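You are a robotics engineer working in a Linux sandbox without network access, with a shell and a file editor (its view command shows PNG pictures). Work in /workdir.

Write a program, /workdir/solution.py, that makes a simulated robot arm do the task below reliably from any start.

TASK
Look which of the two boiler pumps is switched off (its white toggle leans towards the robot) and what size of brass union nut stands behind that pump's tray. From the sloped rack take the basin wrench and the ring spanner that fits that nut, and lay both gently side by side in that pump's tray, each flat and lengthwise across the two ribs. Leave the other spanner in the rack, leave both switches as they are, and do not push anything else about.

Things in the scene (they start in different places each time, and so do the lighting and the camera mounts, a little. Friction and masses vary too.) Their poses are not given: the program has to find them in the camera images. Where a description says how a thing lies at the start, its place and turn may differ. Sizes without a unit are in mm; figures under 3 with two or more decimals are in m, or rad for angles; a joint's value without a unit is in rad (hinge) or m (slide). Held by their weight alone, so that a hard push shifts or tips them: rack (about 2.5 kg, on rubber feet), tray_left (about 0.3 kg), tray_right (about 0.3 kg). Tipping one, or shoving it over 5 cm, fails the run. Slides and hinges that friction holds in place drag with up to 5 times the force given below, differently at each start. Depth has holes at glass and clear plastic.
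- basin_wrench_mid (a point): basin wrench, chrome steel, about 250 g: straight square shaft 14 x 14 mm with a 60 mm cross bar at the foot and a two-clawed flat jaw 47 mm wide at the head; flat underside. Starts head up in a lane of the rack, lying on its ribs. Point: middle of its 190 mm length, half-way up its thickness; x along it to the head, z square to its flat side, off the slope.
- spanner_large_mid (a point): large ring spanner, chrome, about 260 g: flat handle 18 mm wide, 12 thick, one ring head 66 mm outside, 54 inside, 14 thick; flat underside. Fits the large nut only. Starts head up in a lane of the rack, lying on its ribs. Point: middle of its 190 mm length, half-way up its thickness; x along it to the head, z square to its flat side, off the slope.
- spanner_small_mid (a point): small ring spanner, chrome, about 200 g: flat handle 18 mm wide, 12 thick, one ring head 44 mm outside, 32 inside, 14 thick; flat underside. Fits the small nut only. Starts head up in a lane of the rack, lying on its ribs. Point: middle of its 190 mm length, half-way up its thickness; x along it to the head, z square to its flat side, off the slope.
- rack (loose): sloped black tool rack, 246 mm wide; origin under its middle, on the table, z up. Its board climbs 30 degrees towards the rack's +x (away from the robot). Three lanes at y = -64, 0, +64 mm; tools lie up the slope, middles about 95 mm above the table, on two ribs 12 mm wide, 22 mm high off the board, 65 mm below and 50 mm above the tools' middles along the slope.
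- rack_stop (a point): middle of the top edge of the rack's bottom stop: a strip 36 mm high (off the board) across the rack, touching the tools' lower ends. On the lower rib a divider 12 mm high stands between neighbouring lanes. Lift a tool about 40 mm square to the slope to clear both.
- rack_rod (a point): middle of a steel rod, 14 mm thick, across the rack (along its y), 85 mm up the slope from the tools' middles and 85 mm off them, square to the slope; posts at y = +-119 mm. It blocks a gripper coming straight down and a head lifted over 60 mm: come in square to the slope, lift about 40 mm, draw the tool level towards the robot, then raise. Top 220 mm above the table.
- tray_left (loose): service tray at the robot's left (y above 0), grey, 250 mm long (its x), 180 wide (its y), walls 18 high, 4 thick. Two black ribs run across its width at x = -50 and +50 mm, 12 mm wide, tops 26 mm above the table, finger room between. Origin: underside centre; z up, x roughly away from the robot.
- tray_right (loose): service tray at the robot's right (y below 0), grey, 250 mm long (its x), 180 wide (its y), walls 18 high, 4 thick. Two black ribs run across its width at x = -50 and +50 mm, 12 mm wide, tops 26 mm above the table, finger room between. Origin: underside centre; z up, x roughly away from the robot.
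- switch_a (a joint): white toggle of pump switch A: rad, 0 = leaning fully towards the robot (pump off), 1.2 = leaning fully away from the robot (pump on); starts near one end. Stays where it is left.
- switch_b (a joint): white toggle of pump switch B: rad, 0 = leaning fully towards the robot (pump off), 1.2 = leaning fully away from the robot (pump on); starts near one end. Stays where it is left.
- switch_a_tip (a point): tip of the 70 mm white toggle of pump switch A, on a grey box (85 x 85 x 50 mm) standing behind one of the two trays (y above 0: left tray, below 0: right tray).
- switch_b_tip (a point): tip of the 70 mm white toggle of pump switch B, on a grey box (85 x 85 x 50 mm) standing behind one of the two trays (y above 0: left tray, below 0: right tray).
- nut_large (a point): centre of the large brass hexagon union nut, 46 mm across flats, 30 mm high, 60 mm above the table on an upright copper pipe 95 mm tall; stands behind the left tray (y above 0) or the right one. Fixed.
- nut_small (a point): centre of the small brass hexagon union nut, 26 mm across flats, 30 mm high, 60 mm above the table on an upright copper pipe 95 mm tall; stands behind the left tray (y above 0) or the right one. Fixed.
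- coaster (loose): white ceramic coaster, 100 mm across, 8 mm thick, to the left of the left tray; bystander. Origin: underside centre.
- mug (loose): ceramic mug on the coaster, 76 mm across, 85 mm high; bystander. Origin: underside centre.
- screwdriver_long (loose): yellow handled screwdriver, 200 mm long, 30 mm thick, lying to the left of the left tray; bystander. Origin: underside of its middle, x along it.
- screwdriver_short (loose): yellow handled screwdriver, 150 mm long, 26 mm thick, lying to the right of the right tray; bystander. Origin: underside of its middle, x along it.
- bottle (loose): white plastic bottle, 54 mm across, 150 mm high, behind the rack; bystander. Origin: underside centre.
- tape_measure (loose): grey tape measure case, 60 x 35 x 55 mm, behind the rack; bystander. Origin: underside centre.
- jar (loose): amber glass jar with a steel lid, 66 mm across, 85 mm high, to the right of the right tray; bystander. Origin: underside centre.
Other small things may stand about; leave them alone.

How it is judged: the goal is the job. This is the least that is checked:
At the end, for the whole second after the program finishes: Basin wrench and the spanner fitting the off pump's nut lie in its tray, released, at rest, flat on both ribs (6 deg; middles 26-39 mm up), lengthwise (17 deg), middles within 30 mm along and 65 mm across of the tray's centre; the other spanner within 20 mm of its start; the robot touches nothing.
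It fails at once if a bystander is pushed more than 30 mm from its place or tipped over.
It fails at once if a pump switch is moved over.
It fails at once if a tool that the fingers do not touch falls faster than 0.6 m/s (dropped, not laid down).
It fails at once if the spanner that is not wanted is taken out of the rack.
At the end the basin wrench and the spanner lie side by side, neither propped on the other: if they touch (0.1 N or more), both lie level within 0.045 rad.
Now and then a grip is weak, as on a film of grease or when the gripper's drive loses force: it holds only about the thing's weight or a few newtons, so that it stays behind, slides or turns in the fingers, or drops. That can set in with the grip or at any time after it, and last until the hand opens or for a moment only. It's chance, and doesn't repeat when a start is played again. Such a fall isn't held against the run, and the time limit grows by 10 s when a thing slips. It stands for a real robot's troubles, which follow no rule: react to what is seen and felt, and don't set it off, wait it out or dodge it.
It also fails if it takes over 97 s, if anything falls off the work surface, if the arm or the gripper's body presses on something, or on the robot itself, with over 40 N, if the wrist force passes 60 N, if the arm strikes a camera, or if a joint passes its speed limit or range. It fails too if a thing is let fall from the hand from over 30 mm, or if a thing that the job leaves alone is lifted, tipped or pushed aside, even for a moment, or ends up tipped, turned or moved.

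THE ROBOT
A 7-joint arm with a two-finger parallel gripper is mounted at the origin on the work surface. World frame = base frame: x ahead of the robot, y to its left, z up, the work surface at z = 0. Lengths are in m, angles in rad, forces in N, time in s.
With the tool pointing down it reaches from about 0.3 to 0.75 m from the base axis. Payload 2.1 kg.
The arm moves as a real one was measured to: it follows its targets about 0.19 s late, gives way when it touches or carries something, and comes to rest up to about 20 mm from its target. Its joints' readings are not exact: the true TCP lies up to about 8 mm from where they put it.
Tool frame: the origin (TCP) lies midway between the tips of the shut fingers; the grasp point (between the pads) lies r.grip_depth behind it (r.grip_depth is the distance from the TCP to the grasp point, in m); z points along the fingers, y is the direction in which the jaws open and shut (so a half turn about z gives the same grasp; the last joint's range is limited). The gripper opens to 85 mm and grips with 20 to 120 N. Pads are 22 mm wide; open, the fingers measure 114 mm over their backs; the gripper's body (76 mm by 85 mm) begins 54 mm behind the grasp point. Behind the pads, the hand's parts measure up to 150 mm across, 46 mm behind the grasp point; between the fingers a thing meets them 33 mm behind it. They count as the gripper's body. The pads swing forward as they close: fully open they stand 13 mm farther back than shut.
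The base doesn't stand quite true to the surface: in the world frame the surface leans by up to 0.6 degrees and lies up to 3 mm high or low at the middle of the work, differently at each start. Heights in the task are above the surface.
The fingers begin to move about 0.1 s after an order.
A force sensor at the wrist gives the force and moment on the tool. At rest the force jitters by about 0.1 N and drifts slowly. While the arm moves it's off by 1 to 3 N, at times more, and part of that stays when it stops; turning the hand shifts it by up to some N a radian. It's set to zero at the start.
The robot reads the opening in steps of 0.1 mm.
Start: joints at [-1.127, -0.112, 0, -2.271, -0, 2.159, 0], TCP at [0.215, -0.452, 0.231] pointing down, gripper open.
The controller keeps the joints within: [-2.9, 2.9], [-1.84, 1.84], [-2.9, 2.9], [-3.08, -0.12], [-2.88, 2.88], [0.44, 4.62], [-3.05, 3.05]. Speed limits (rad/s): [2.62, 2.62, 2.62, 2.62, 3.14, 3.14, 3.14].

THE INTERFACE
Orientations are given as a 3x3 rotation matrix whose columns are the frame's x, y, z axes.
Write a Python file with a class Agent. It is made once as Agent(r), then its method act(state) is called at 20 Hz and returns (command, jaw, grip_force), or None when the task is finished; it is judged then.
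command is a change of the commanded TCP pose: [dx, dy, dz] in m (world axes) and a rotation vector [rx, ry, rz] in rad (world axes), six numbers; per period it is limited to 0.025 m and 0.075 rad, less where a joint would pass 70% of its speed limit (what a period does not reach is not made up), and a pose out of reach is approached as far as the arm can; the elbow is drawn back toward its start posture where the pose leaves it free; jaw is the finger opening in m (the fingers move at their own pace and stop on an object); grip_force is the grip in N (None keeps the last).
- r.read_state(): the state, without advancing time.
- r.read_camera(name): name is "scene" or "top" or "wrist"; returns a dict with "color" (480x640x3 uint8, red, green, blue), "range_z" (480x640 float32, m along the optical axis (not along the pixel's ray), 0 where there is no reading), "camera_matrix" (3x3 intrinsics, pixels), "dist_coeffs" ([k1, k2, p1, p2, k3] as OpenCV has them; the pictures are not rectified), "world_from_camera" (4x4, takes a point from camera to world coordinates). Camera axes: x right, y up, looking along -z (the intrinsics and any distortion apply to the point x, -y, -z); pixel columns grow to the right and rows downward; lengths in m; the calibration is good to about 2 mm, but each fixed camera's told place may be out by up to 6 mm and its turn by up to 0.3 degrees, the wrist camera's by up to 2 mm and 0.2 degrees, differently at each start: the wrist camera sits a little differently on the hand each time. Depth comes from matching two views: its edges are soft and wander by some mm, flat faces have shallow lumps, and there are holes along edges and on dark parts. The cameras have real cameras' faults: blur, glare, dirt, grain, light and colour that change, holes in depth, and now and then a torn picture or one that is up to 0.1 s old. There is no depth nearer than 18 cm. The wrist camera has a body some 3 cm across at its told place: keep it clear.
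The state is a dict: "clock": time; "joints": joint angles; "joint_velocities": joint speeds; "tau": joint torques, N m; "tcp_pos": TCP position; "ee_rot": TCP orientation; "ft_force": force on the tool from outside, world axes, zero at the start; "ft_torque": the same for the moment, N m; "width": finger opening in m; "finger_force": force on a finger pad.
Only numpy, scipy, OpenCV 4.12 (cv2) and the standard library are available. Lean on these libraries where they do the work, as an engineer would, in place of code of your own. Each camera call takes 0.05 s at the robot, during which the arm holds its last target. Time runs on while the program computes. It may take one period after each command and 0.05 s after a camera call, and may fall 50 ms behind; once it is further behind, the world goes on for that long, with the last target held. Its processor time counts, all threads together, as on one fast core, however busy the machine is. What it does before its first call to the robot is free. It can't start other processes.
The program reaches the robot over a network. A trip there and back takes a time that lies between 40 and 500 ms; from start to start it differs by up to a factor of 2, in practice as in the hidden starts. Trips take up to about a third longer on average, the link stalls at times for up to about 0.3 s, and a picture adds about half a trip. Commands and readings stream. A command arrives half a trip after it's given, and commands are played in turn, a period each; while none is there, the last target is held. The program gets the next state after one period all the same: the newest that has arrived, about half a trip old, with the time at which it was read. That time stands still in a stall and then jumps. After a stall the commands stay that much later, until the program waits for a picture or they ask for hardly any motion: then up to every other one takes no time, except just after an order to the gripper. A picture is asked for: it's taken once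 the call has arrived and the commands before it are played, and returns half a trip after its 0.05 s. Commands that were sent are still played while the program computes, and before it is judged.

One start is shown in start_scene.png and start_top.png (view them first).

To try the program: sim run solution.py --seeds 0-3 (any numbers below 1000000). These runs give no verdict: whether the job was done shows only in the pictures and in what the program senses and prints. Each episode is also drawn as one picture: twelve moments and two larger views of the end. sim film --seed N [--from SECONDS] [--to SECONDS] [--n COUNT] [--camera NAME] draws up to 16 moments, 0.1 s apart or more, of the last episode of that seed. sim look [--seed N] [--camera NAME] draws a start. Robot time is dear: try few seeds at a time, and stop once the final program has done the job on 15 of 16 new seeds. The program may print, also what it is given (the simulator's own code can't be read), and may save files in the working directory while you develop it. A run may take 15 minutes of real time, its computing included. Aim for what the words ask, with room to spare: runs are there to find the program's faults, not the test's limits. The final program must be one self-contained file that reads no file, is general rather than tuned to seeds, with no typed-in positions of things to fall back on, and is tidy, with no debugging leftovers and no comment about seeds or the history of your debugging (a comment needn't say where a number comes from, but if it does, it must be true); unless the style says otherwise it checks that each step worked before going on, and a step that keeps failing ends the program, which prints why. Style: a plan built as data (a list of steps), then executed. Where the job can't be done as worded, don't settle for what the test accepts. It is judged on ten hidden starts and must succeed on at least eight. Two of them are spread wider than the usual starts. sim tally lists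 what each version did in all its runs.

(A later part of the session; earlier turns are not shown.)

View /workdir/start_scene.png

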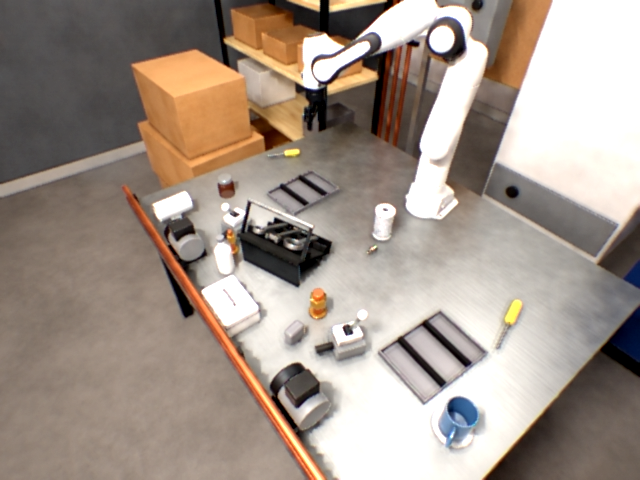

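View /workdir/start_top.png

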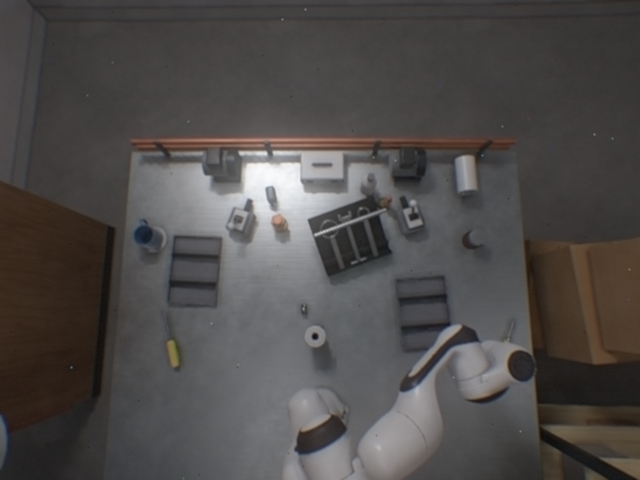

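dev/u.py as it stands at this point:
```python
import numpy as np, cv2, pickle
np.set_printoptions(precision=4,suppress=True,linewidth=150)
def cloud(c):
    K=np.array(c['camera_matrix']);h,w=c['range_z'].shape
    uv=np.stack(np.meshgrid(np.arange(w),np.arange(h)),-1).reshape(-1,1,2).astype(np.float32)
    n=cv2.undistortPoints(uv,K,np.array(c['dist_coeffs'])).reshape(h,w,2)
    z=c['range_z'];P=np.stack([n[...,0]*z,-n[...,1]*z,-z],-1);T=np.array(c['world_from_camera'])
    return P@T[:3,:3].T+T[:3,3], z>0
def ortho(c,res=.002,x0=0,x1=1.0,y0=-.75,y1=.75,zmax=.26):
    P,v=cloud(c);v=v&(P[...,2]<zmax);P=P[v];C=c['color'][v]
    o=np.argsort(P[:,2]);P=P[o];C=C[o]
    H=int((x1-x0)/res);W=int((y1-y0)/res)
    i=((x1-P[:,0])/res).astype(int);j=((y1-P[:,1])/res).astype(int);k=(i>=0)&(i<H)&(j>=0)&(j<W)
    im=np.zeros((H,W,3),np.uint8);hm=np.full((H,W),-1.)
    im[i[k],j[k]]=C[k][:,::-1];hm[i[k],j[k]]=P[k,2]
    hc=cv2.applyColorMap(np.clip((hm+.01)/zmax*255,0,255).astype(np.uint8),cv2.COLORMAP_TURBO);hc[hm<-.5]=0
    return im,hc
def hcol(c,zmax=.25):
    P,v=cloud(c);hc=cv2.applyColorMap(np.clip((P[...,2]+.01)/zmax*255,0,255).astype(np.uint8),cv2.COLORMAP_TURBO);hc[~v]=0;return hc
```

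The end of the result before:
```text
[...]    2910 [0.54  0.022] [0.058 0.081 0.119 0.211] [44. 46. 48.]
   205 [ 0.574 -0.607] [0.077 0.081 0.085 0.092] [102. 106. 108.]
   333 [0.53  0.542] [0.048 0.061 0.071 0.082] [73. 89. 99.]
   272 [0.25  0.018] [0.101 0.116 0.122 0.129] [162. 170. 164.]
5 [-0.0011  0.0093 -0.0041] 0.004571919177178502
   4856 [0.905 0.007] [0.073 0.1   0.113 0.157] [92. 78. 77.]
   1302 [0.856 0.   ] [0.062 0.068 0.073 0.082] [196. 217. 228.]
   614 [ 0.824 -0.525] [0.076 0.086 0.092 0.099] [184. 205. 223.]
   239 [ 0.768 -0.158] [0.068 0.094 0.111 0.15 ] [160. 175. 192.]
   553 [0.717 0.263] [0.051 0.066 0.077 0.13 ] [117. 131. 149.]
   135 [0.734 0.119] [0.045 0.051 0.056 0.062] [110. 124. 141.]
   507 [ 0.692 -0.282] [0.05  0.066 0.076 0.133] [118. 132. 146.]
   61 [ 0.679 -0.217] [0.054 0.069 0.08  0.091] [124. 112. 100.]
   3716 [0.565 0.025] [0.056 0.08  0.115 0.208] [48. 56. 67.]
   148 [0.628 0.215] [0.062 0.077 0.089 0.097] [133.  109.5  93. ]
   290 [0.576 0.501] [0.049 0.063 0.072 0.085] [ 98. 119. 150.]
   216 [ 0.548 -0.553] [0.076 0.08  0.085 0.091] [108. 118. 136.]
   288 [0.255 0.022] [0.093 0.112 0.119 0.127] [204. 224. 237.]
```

```bash
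cd /workdir; cat > dev/explore.py <<'E'
import numpy as np, pickle, time, cv2
from scipy.spatial.transform import Rotation as Rot
def cloud(c):
    K=np.array(c['camera_matrix']);h,w=c['range_z'].shape
    uv=np.stack(np.meshgrid(np.arange(w),np.arange(h)),-1).reshape(-1,1,2).astype(np.float32)
    n=cv2.undistortPoints(uv,K,np.array(c['dist_coeffs'])).reshape(h,w,2)
    z=c['range_z'];P=np.stack([n[...,0]*z,-n[...,1]*z,-z],-1);T=np.array(c['world_from_camera'])
    return P@T[:3,:3].T+T[:3,3], z>0
def hand(yaw,tilt=0): return Rot.from_euler('ZYX',[yaw,-tilt,np.pi]).as_matrix()
class Agent:
    def __init__(s,r): s.r=r; s.g=s.run(); s.log=[]; s.jaw=.085; s.d={}; s.p=np.zeros(3); s.R=np.eye(3)
    def act(s,st):
        s.st=st; s.log.append((st,s.p.copy(),s.R.copy()))
        c=next(s.g,None)
        if c is None:
            s.d['log']=s.log; f='data/e_%d.pkl'%(s.d['top']['world_from_camera'][0][3]*1e5); print(f); pickle.dump(s.d,open(f,'wb')); return None
        return c,s.jaw,40
    def move(s,p,R,v=.3):
        p=np.array(p);dp=p-s.p;dr=Rot.from_matrix(R@s.R.T).as_rotvec()
        n=int(max(np.linalg.norm(dp)/v,np.linalg.norm(dr)/.7,.5)*20);u=np.linspace(0,1,n+1);u=u*u*(3-2*u)
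        for d in np.diff(u):
            s.p=s.p+dp*d;s.R=Rot.from_rotvec(dr*d).as_matrix()@s.R
            yield np.r_[dp,dr]*d
        for i in range(16): yield np.zeros(6)
        print(round(s.st['clock'],2),(s.st['tcp_pos']-s.p).round(4),Rot.from_matrix(s.st['ee_rot']@s.R.T).as_rotvec().round(3),s.st['joints'].round(2),s.st['ft_force'].round(1))
    def snap(s,n,c='wrist'): s.d[n]=s.r.read_camera(c); s.d[n]['st']=s.r.read_state()
    def run(s):
        s.p=s.st['tcp_pos'].copy();s.R=s.st['ee_rot'].copy()
        s.snap('top','top');P,v=cloud(s.d['top'])
        Q=P[v&(P[...,2]>.195)&(P[...,2]<.24)&(P[...,0]>.45)&(P[...,0]<.8)&(abs(P[...,1])<.4)][:,:2]
        c=Q.mean(0);a=np.linalg.svd(Q-c,full_matrices=False)[2][0];a*=np.sign(a[1]);yaw=np.arctan2(-a[0],a[1])
        mid=np.r_[c-.031*np.array([np.cos(yaw),np.sin(yaw)]),.095];print(mid,yaw)
        yield from s.move([.42,-.38,.28],hand(0)); s.snap('tray')
        yield from s.move([.55,-.28,.28],hand(-.3,.3)); s.snap('sw')
        R=hand(yaw,np.pi/6)
        yield from s.move(mid-R[:,2]*.2+R[:,0]*.02,R); s.snap('rack'); s.snap('top2','top')
        yield from s.move(mid-R[:,2]*.11,R); s.snap('rack2')
        for k in range(3):
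            e=s.p-s.st['tcp_pos'];er=Rot.from_matrix(s.R@s.st['ee_rot'].T).as_rotvec()
            for i in range(2): yield np.r_[e,er]/2
            yield from s.move(s.p,s.R)
        yield from s.move(mid-R[:,2]*.22,R)
        yield from s.move([.55,.26,.28],hand(.3,.3)); s.snap('sw2')
E
sim run dev/explore.py --seeds 0,2,4
```

```text
seed 0: ran (17.37 s)
  peaks (forces smoothed over 0.04 s; joint_speed as a share of its limit): {'wrist_N': 2.76, 'joint_speed': 0.37}
  printed:
    [ 0.63260509 -0.00201481  0.095     ] -0.14377139880823742
    2.62 [-0.0018  0.0006 -0.0032] [-0.003 -0.01  -0.015] [-0.87  0.03  0.13 -1.98  0.    2.02 -0.72] [-7.1 -2.5 -0.6]
    4.32 [ 0.0006 -0.0048 -0.0053] [0.004 0.021 0.014] [-0.67  0.02  0.18 -2.09  0.08  2.38 -0.26] [-5.1 -1.2 -1.8]
    6.36 [-0.0005 -0.0028 -0.0047] [0.004 0.025 0.007] [-0.34 -0.3   0.38 -2.54  0.05  2.75  0.14] [-5.2 -2.  -3. ]
    8.24 [-0.0062 -0.0033 -0.0061] [-0.002  0.019  0.003] [-0.4  -0.04  0.38 -2.55 -0.35  3.    0.46] [-5.4 -2.  -2.5]
    9.94 [-0.0007 -0.0005  0.0007] [-0.003  0.001 -0.002] [-0.29 -0.04  0.27 -2.53 -0.41  3.    0.52] [-5.2 -2.2 -3. ]
    11.34 [-0.0007 -0.0003  0.0012] [-0.002 -0.    -0.001] [-0.22 -0.04  0.19 -2.53 -0.41  3.    0.52] [-5.3 -2.  -3.1]
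    12.73 [-0.0009 -0.0002  0.0006] [-0.001  0.    -0.   ] [-0.17 -0.04  0.14 -2.53 -0.42  3.    0.52] [-5.5 -2.1 -3. ]
    14.04 [0.0086 0.0008 0.0013] [-0.003 -0.017 -0.013] [-0.03 -0.37  0.08 -2.61 -0.21  2.76  0.37] [-5.3 -1.6 -3. ]
    15.63 [ 0.0069 -0.0026 -0.001 ] [ 0.006 -0.027 -0.016] [ 0.27 -0.03  0.18 -2.16 -0.08  2.45  0.22] [-7.2 -4.5 -2. ]
    data/e_32001.pkl
seed 2: ran (17.52 s)
  peaks (forces smoothed over 0.04 s; joint_speed as a share of its limit): {'wrist_N': 3.65, 'joint_speed': 0.51}
  printed:
    [ 0.6082386  -0.10560122  0.095     ] -0.464545980818257
    2.62 [-0.0018  0.0006 -0.0032] [-0.003 -0.01  -0.015] [-0.87  0.03  0.13 -1.98  0.    2.02 -0.72] [-0.6  1.7  0.4]
    4.34 [ 0.0006 -0.0048 -0.0053] [0.004 0.021 0.015] [-0.67  0.02  0.18 -2.09  0.08  2.38 -0.26] [0.2 1.3 0.5]
    6.17 [-0.0019 -0.0021 -0.0039] [0.004 0.026 0.003] [-0.51 -0.34  0.42 -2.55 -0.12  2.7   0.48] [-0.2  1.2  0.6]
    8.09 [-0.0067 -0.0023 -0.0053] [-0.001  0.02   0.001] [-0.63 -0.08  0.47 -2.55 -0.59  2.93  0.85] [-0.3  1.4  1.1]
    9.82 [-0.001  -0.0005  0.0022] [-0.005 -0.003 -0.002] [-0.51 -0.08  0.34 -2.54 -0.64  2.93  0.9 ] [-0.5  1.3  0.3]
    11.22 [-0.0005  0.0003 -0.0001] [ 0.001 -0.001  0.   ] [-0.42 -0.07  0.25 -2.54 -0.65  2.93  0.91] [-0.4  1.4  0.5]
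    12.62 [0.0004 0.0004 0.    ] [ 0.002 -0.002  0.002] [-0.36 -0.07  0.19 -2.53 -0.67  2.93  0.92] [0.1 1.2 0.8]
    13.92 [ 0.0093 -0.0003  0.0004] [-0.006 -0.014 -0.012] [-0.19 -0.39  0.12 -2.6  -0.37  2.69  0.71] [0.1 1.3 0.5]
    15.82 [ 0.0073 -0.004  -0.0014] [ 0.006 -0.021 -0.016] [ 0.27 -0.03  0.18 -2.16 -0.07  2.45  0.21] [-0.9  2.2  0.7]
    data/e_31093.pkl
seed 4: ran (17.32 s)
  peaks (forces smoothed over 0.04 s; joint_speed as a share of its limit): {'wrist_N': 2.73, 'joint_speed': 0.48}
  printed:
    [0.52756162 0.0253705  0.095     ] 0.09186087448207708
    2.58 [-0.0018  0.0006 -0.0032] [-0.004 -0.01  -0.015] [-0.86  0.03  0.13 -1.98  0.    2.02 -0.72] [ 3.4 -1.   0.2]
    4.22 [ 0.0006 -0.0048 -0.0053] [0.004 0.021 0.014] [-0.67  0.02  0.18 -2.09  0.08  2.38 -0.26] [ 2.2 -1.4  0.2]
    6.51 [-0.0016 -0.0031 -0.0039] [-0.002  0.025  0.008] [-0.17 -0.67  0.23 -2.83  0.37  2.65 -0.34] [ 3.1 -1.6  0.1]
    8.28 [-0.0067 -0.0028 -0.0062] [ 0.001  0.022 -0.007] [-0.05 -0.35  0.16 -2.88  0.38  3.03 -0.34] [ 2.9 -1.1  0.2]
    9.93 [-0.0003 -0.0002  0.001 ] [ 0.003 -0.001  0.004] [-0.01 -0.35  0.12 -2.87  0.36  3.04 -0.34] [ 2.9 -1.4  0.2]
    11.32 [ 0.0006 -0.0008  0.0018] [-0.005 -0.002  0.009] [-0.   -0.35  0.1  -2.87  0.32  3.05 -0.31] [ 2.6 -1.4  0.1]
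    12.72 [0.001  0.0001 0.001 ] [-0.  0. -0.] [ 0.01 -0.34  0.08 -2.87  0.29  3.05 -0.27] [ 3.  -1.1  0.2]
    14.03 [0.0063 0.0048 0.0011] [ 0.015 -0.015  0.009] [-0.03 -0.78  0.08 -2.91  0.21  2.66 -0.22] [ 2.8 -1.5 -0. ]
    15.72 [ 0.0044  0.0009 -0.002 ] [ 0.015 -0.02   0.004] [ 0.1  -0.04  0.35 -2.17 -0.04  2.46  0.18] [ 3.8 -1.5  0.5]
    data/e_31244.pkl
seed 0 drawn, picture: /workdir/pics/film_9_0.png
seed 2 drawn, picture: /workdir/pics/film_9_2.png
seed 4 drawn, picture: /workdir/pics/film_9_4.png
3 run
```

```bash
cd /workdir; cat > dev/v3.py <<'E'
from u import *
D=[pickle.load(open(f'data/e_{s}.pkl','rb')) for s in (32001,31093,31244)]
cv2.imwrite('pics/a.png',np.vstack([np.hstack([d['rack']['color'][...,::-1],hcol(d['rack']),d['rack2']['color'][...,::-1]]) for d in D]))
cv2.imwrite('pics/b.png',np.vstack([np.hstack([d['sw']['color'][...,::-1],hcol(d['sw']),d['tray']['color'][...,::-1]]) for d in D]))
for d in D:
  for n in ['tray','rack','sw2']:
    T=np.eye(4);T[:3,:3]=d[n]['st']['ee_rot'];T[:3,3]=d[n]['st']['tcp_pos'];print((np.linalg.inv(T)@d[n]['world_from_camera'])[:3,2:].T.ravel())
for st,p,R in D[0]['log'][:130:2]: print(round(st['clock'],2),p,st['tcp_pos']-p,st['ft_force'].round(1),st['ft_torque'].round(2))
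E
python3 dev/v3.py
```

View /workdir/pics/a.png

View /workdir/pics/b.png

```text
[-0.3137  0.001  -0.9495 -0.0803 -0.0218 -0.1412]
[-0.3133  0.0014 -0.9497 -0.0801 -0.0216 -0.141 ]
[-0.3137  0.0007 -0.9495 -0.0802 -0.0216 -0.1412]
[-0.3137  0.0011 -0.9495 -0.0803 -0.0218 -0.1412]
[-0.3126  0.001  -0.9499 -0.08   -0.0215 -0.1409]
[-0.3137  0.0008 -0.9495 -0.0802 -0.0217 -0.1412]
[-0.3137  0.0011 -0.9495 -0.0802 -0.0218 -0.1412]
[-0.3127 -0.0009 -0.9498 -0.0802 -0.0216 -0.1412]
[-0.3137  0.0011 -0.9495 -0.0802 -0.0218 -0.1411]
0.0 [0. 0. 0.] [ 0.2139 -0.45    0.2263] [0. 0. 0.] [-0.   -0.   -0.01]
0.32 [ 0.2163 -0.4492  0.2269] [-0.0023 -0.0008 -0.0006] [-0.1 -0.1  0. ] [ 0. -0. -0.]
0.41 [ 0.2228 -0.447   0.2286] [-0.0089 -0.003  -0.0023] [-0.3 -0.2  0. ] [-0.01 -0.02 -0.02]
0.51 [ 0.233  -0.4435  0.2313] [-0.019  -0.0065 -0.005 ] [-0.   0.  -0.2] [0.   0.   0.01]
0.61 [ 0.2461 -0.4391  0.2347] [-0.0318 -0.0108 -0.0084] [-0.4 -0.1  0.2] [-0.02  0.04  0.01]
0.72 [ 0.2617 -0.4338  0.2388] [-0.044  -0.0144 -0.0124] [-1.3 -0.4 -0.2] [-0.03  0.08  0.01]
0.82 [ 0.2791 -0.4278  0.2433] [-0.0538 -0.017  -0.0166] [-2.2 -0.3 -0. ] [-0.01  0.08 -0.  ]
0.92 [ 0.2978 -0.4215  0.2482] [-0.0602 -0.0192 -0.0193] [-1.6 -0.3 -1.1] [-0.01  0.07  0.  ]
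1.02 [ 0.317  -0.415   0.2532] [-0.0643 -0.0204 -0.0205] [-1.2  0.  -0.6] [0.   0.09 0.  ]
1.11 [ 0.3362 -0.4085  0.2582] [-0.0682 -0.021  -0.0208] [-2.1  0.5 -0.5] [0.05 0.11 0.02]
1.22 [ 0.3548 -0.4021  0.263 ] [-0.0675 -0.0199 -0.0194] [-2.2  0.4 -0.9] [0.04 0.12 0.01]
1.32 [ 0.3722 -0.3962  0.2676] [-0.0664 -0.0188 -0.0182] [-4.7 -0.1 -0.8] [0.03 0.18 0.02]
1.41 [ 0.3878 -0.3909  0.2716] [-0.0648 -0.0178 -0.0174] [-4.2  0.6 -0.6] [0.04 0.17 0.03]
1.51 [ 0.401  -0.3865  0.275 ] [-0.0594 -0.0157 -0.0159] [-4.  -0.2 -0.6] [0.03 0.22 0.04]
1.62 [ 0.4111 -0.383   0.2777] [-0.0503 -0.0123 -0.0137] [-5.5 -0.6  0.3] [0.01 0.22 0.04]
1.72 [ 0.4177 -0.3808  0.2794] [-0.0405 -0.009  -0.0114] [-5.2 -0.3 -0.4] [0.   0.22 0.04]
1.81 [ 0.42 -0.38  0.28] [-0.0296 -0.0053 -0.0088] [-6.1 -1.3 -0.6] [-0.01  0.24  0.05]
1.92 [ 0.42 -0.38  0.28] [-0.0169 -0.0014 -0.0058] [-5.6 -2.   0.1] [-0.03  0.26  0.06]
2.02 [ 0.42 -0.38  0.28] [-0.0085  0.0008 -0.0039] [-6.5 -2.1  0. ] [-0.03  0.26  0.07]
2.11 [ 0.42 -0.38  0.28] [-0.0041  0.0016 -0.0032] [-6.8 -2.2 -0.4] [-0.05  0.29  0.04]
2.22 [ 0.42 -0.38  0.28] [-0.0021  0.0014 -0.0032] [-7.2 -2.5 -0.4] [-0.07  0.31  0.06]
2.32 [ 0.42 -0.38  0.28] [-0.0017  0.001  -0.0033] [-7.2 -2.3 -0.4] [-0.06  0.31  0.07]
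2.42 [ 0.42 -0.38  0.28] [-0.0016  0.0008 -0.0034] [-7.3 -2.6 -0.8] [-0.07  0.33  0.06]
2.51 [ 0.42 -0.38  0.28] [-0.0017  0.0007 -0.0033] [-7.5 -2.5 -0.6] [-0.07  0.33  0.07]
2.62 [ 0.42 -0.38  0.28] [-0.0018  0.0006 -0.0032] [-7.1 -2.5 -0.6] [-0.08  0.32  0.05]
3.02 [ 0.4296 -0.3726  0.28  ] [-0.0113 -0.0067 -0.0032] [-7.3 -2.8 -0.3] [-0.08  0.31  0.05]
3.12 [ 0.4537 -0.3541  0.28  ] [-0.0354 -0.0253 -0.0032] [-7.  -2.8 -0.6] [-0.08  0.31  0.08]
3.22 [ 0.485 -0.33   0.28 ] [-0.0665 -0.0491 -0.0032] [-7.4 -3.  -0.2] [-0.1   0.35  0.07]
3.32 [ 0.5163 -0.3059  0.28  ] [-0.0936 -0.0699 -0.0029] [-8.1 -4.5 -0.9] [-0.14  0.5   0.08]
3.41 [ 0.5404 -0.2874  0.28  ] [-0.1009 -0.0808 -0.0014] [-9.2 -4.5  0.1] [-0.19  0.5   0.05]
3.51 [ 0.55 -0.28  0.28] [-0.0799 -0.072  -0.0011] [-6.4 -3.2 -1.3] [-0.13  0.45  0.02]
3.62 [ 0.55 -0.28  0.28] [-0.0421 -0.0455 -0.0026] [-6.  -2.4 -2.2] [-0.01  0.44  0.03]
3.72 [ 0.55 -0.28  0.28] [-0.0131 -0.0193 -0.0046] [-4.8 -0.5 -1.8] [0.13 0.39 0.06]
3.82 [ 0.55 -0.28  0.28] [ 0.0027 -0.0004 -0.0068] [-3.1  0.9 -2. ] [0.25 0.42 0.1 ]
3.92 [ 0.55 -0.28  0.28] [ 0.006   0.005  -0.0077] [-4.8 -0.1 -2.4] [0.18 0.53 0.07]
4.01 [ 0.55 -0.28  0.28] [ 0.0046  0.0026 -0.0071] [-5.3 -0.6 -1.8] [0.1  0.58 0.03]
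4.11 [ 0.55 -0.28  0.28] [ 0.0025 -0.0014 -0.0061] [-5.2 -1.4 -1.5] [0.06 0.58 0.01]
4.21 [ 0.55 -0.28  0.28] [ 0.0012 -0.0039 -0.0054] [-5.2 -1.5 -1.6] [0.07 0.6  0.02]
4.32 [ 0.55 -0.28  0.28] [ 0.0006 -0.0048 -0.0053] [-5.1 -1.2 -1.8] [0.07 0.56 0.02]
4.71 [ 0.55   -0.271   0.2799] [ 0.001  -0.0127 -0.0055] [-5.2 -1.4 -1.7] [0.08 0.57 0.03]
4.81 [ 0.5501 -0.2469  0.2798] [ 0.0009 -0.037  -0.0053] [-5.4 -1.5 -1.8] [0.08 0.59 0.  ]
4.92 [ 0.5502 -0.2115  0.2796] [ 0.0009 -0.0721 -0.0052] [-5.  -1.6 -1.5] [ 0.04  0.58 -0.  ]
5.02 [ 0.5503 -0.1691  0.2793] [ 0.002  -0.1107 -0.0052] [-5.2 -3.3 -1.7] [-0.06  0.61 -0.02]
5.11 [ 0.5504 -0.1237  0.279 ] [ 0.0047 -0.1436 -0.0056] [-6.3 -3.8 -2.3] [-0.11  0.63 -0.03]
5.22 [ 0.5505 -0.0792  0.2788] [ 0.01   -0.1577 -0.006 ] [-4.2 -4.6 -1.6] [-0.1   0.62 -0.04]
5.31 [ 0.5506 -0.0398  0.2785] [ 0.0149 -0.1589 -0.0056] [-4.4 -4.  -3.2] [-0.05  0.63 -0.02]
5.42 [ 0.5507 -0.0096  0.2783] [ 0.0184 -0.1353 -0.0047] [-5.4 -1.1 -3.5] [ 0.04  0.66 -0.01]
5.52 [0.5508 0.0075 0.2782] [ 0.018  -0.1011 -0.004 ] [-6.1 -2.1 -0.7] [0.11 0.72 0.04]
5.62 [0.5508 0.0098 0.2782] [ 0.0145 -0.0573 -0.0038] [-6.   0.2 -2.1] [0.14 0.81 0.08]
5.72 [0.5508 0.0098 0.2782] [ 0.0094 -0.0215 -0.0042] [-5.3 -0.9 -2. ] [0.19 0.83 0.08]
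5.81 [0.5508 0.0098 0.2782] [ 0.0047 -0.0015 -0.0048] [-5.6  0.4 -2.6] [0.2  0.89 0.12]
5.92 [0.5508 0.0098 0.2782] [ 0.0008  0.0057 -0.0053] [-5.5 -1.2 -2.6] [0.11 0.89 0.04]
6.02 [0.5508 0.0098 0.2782] [-0.0003  0.0039 -0.0055] [-5.7 -1.5 -2.7] [0.03 0.88 0.01]
6.12 [0.5508 0.0098 0.2782] [-0.0004  0.0005 -0.0055] [-5.6 -1.9 -3.1] [0.03 0.89 0.  ]
6.22 [0.5508 0.0098 0.2782] [-0.0004 -0.002  -0.0052] [-5.4 -2.6 -2.7] [0.01 0.85 0.01]
6.32 [0.5508 0.0098 0.2782] [-0.0005 -0.0028 -0.0048] [-5.3 -2.2 -2.9] [0.03 0.87 0.  ]
6.99 [0.5515 0.0097 0.2757] [-0.0019 -0.002  -0.0017] [-5.1 -1.8 -2.7] [0.07 0.87 0.02]
7.08 [0.5567 0.009  0.2592] [-0.007  -0.0012  0.0148] [-5.1 -1.9 -3. ] [0.07 0.86 0.02]
7.19 [0.5645 0.0078 0.2342] [-0.0148 -0.0001  0.0398] [-5.2 -1.9 -2.6] [0.04 0.85 0.01]
7.29 [0.5723 0.0067 0.2093] [-0.0225  0.0006  0.0641] [-5.7 -1.9 -2.2] [ 0.04  0.86 -0.02]
7.38 [0.5774 0.006  0.1927] [-0.0264  0.001   0.0755] [-5.6 -2.1 -1.1] [0.04 0.83 0.  ]
7.49 [0.5782 0.0059 0.1903] [-0.0237 -0.0004  0.0612] [-5.9 -1.4 -0.8] [ 0.07  0.85 -0.  ]
7.59 [0.5782 0.0059 0.1903] [-0.019  -0.0031  0.0376] [-5.4 -2.  -3.4] [ 0.07  0.88 -0.01]
7.69 [0.5782 0.0059 0.1903] [-0.0157 -0.0047  0.0131] [-5.5 -1.6 -3.8] [ 0.06  0.91 -0.02]
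7.79 [0.5782 0.0059 0.1903] [-0.014  -0.0049 -0.004 ] [-5.2 -2.  -4.4] [ 0.05  0.95 -0.01]
```

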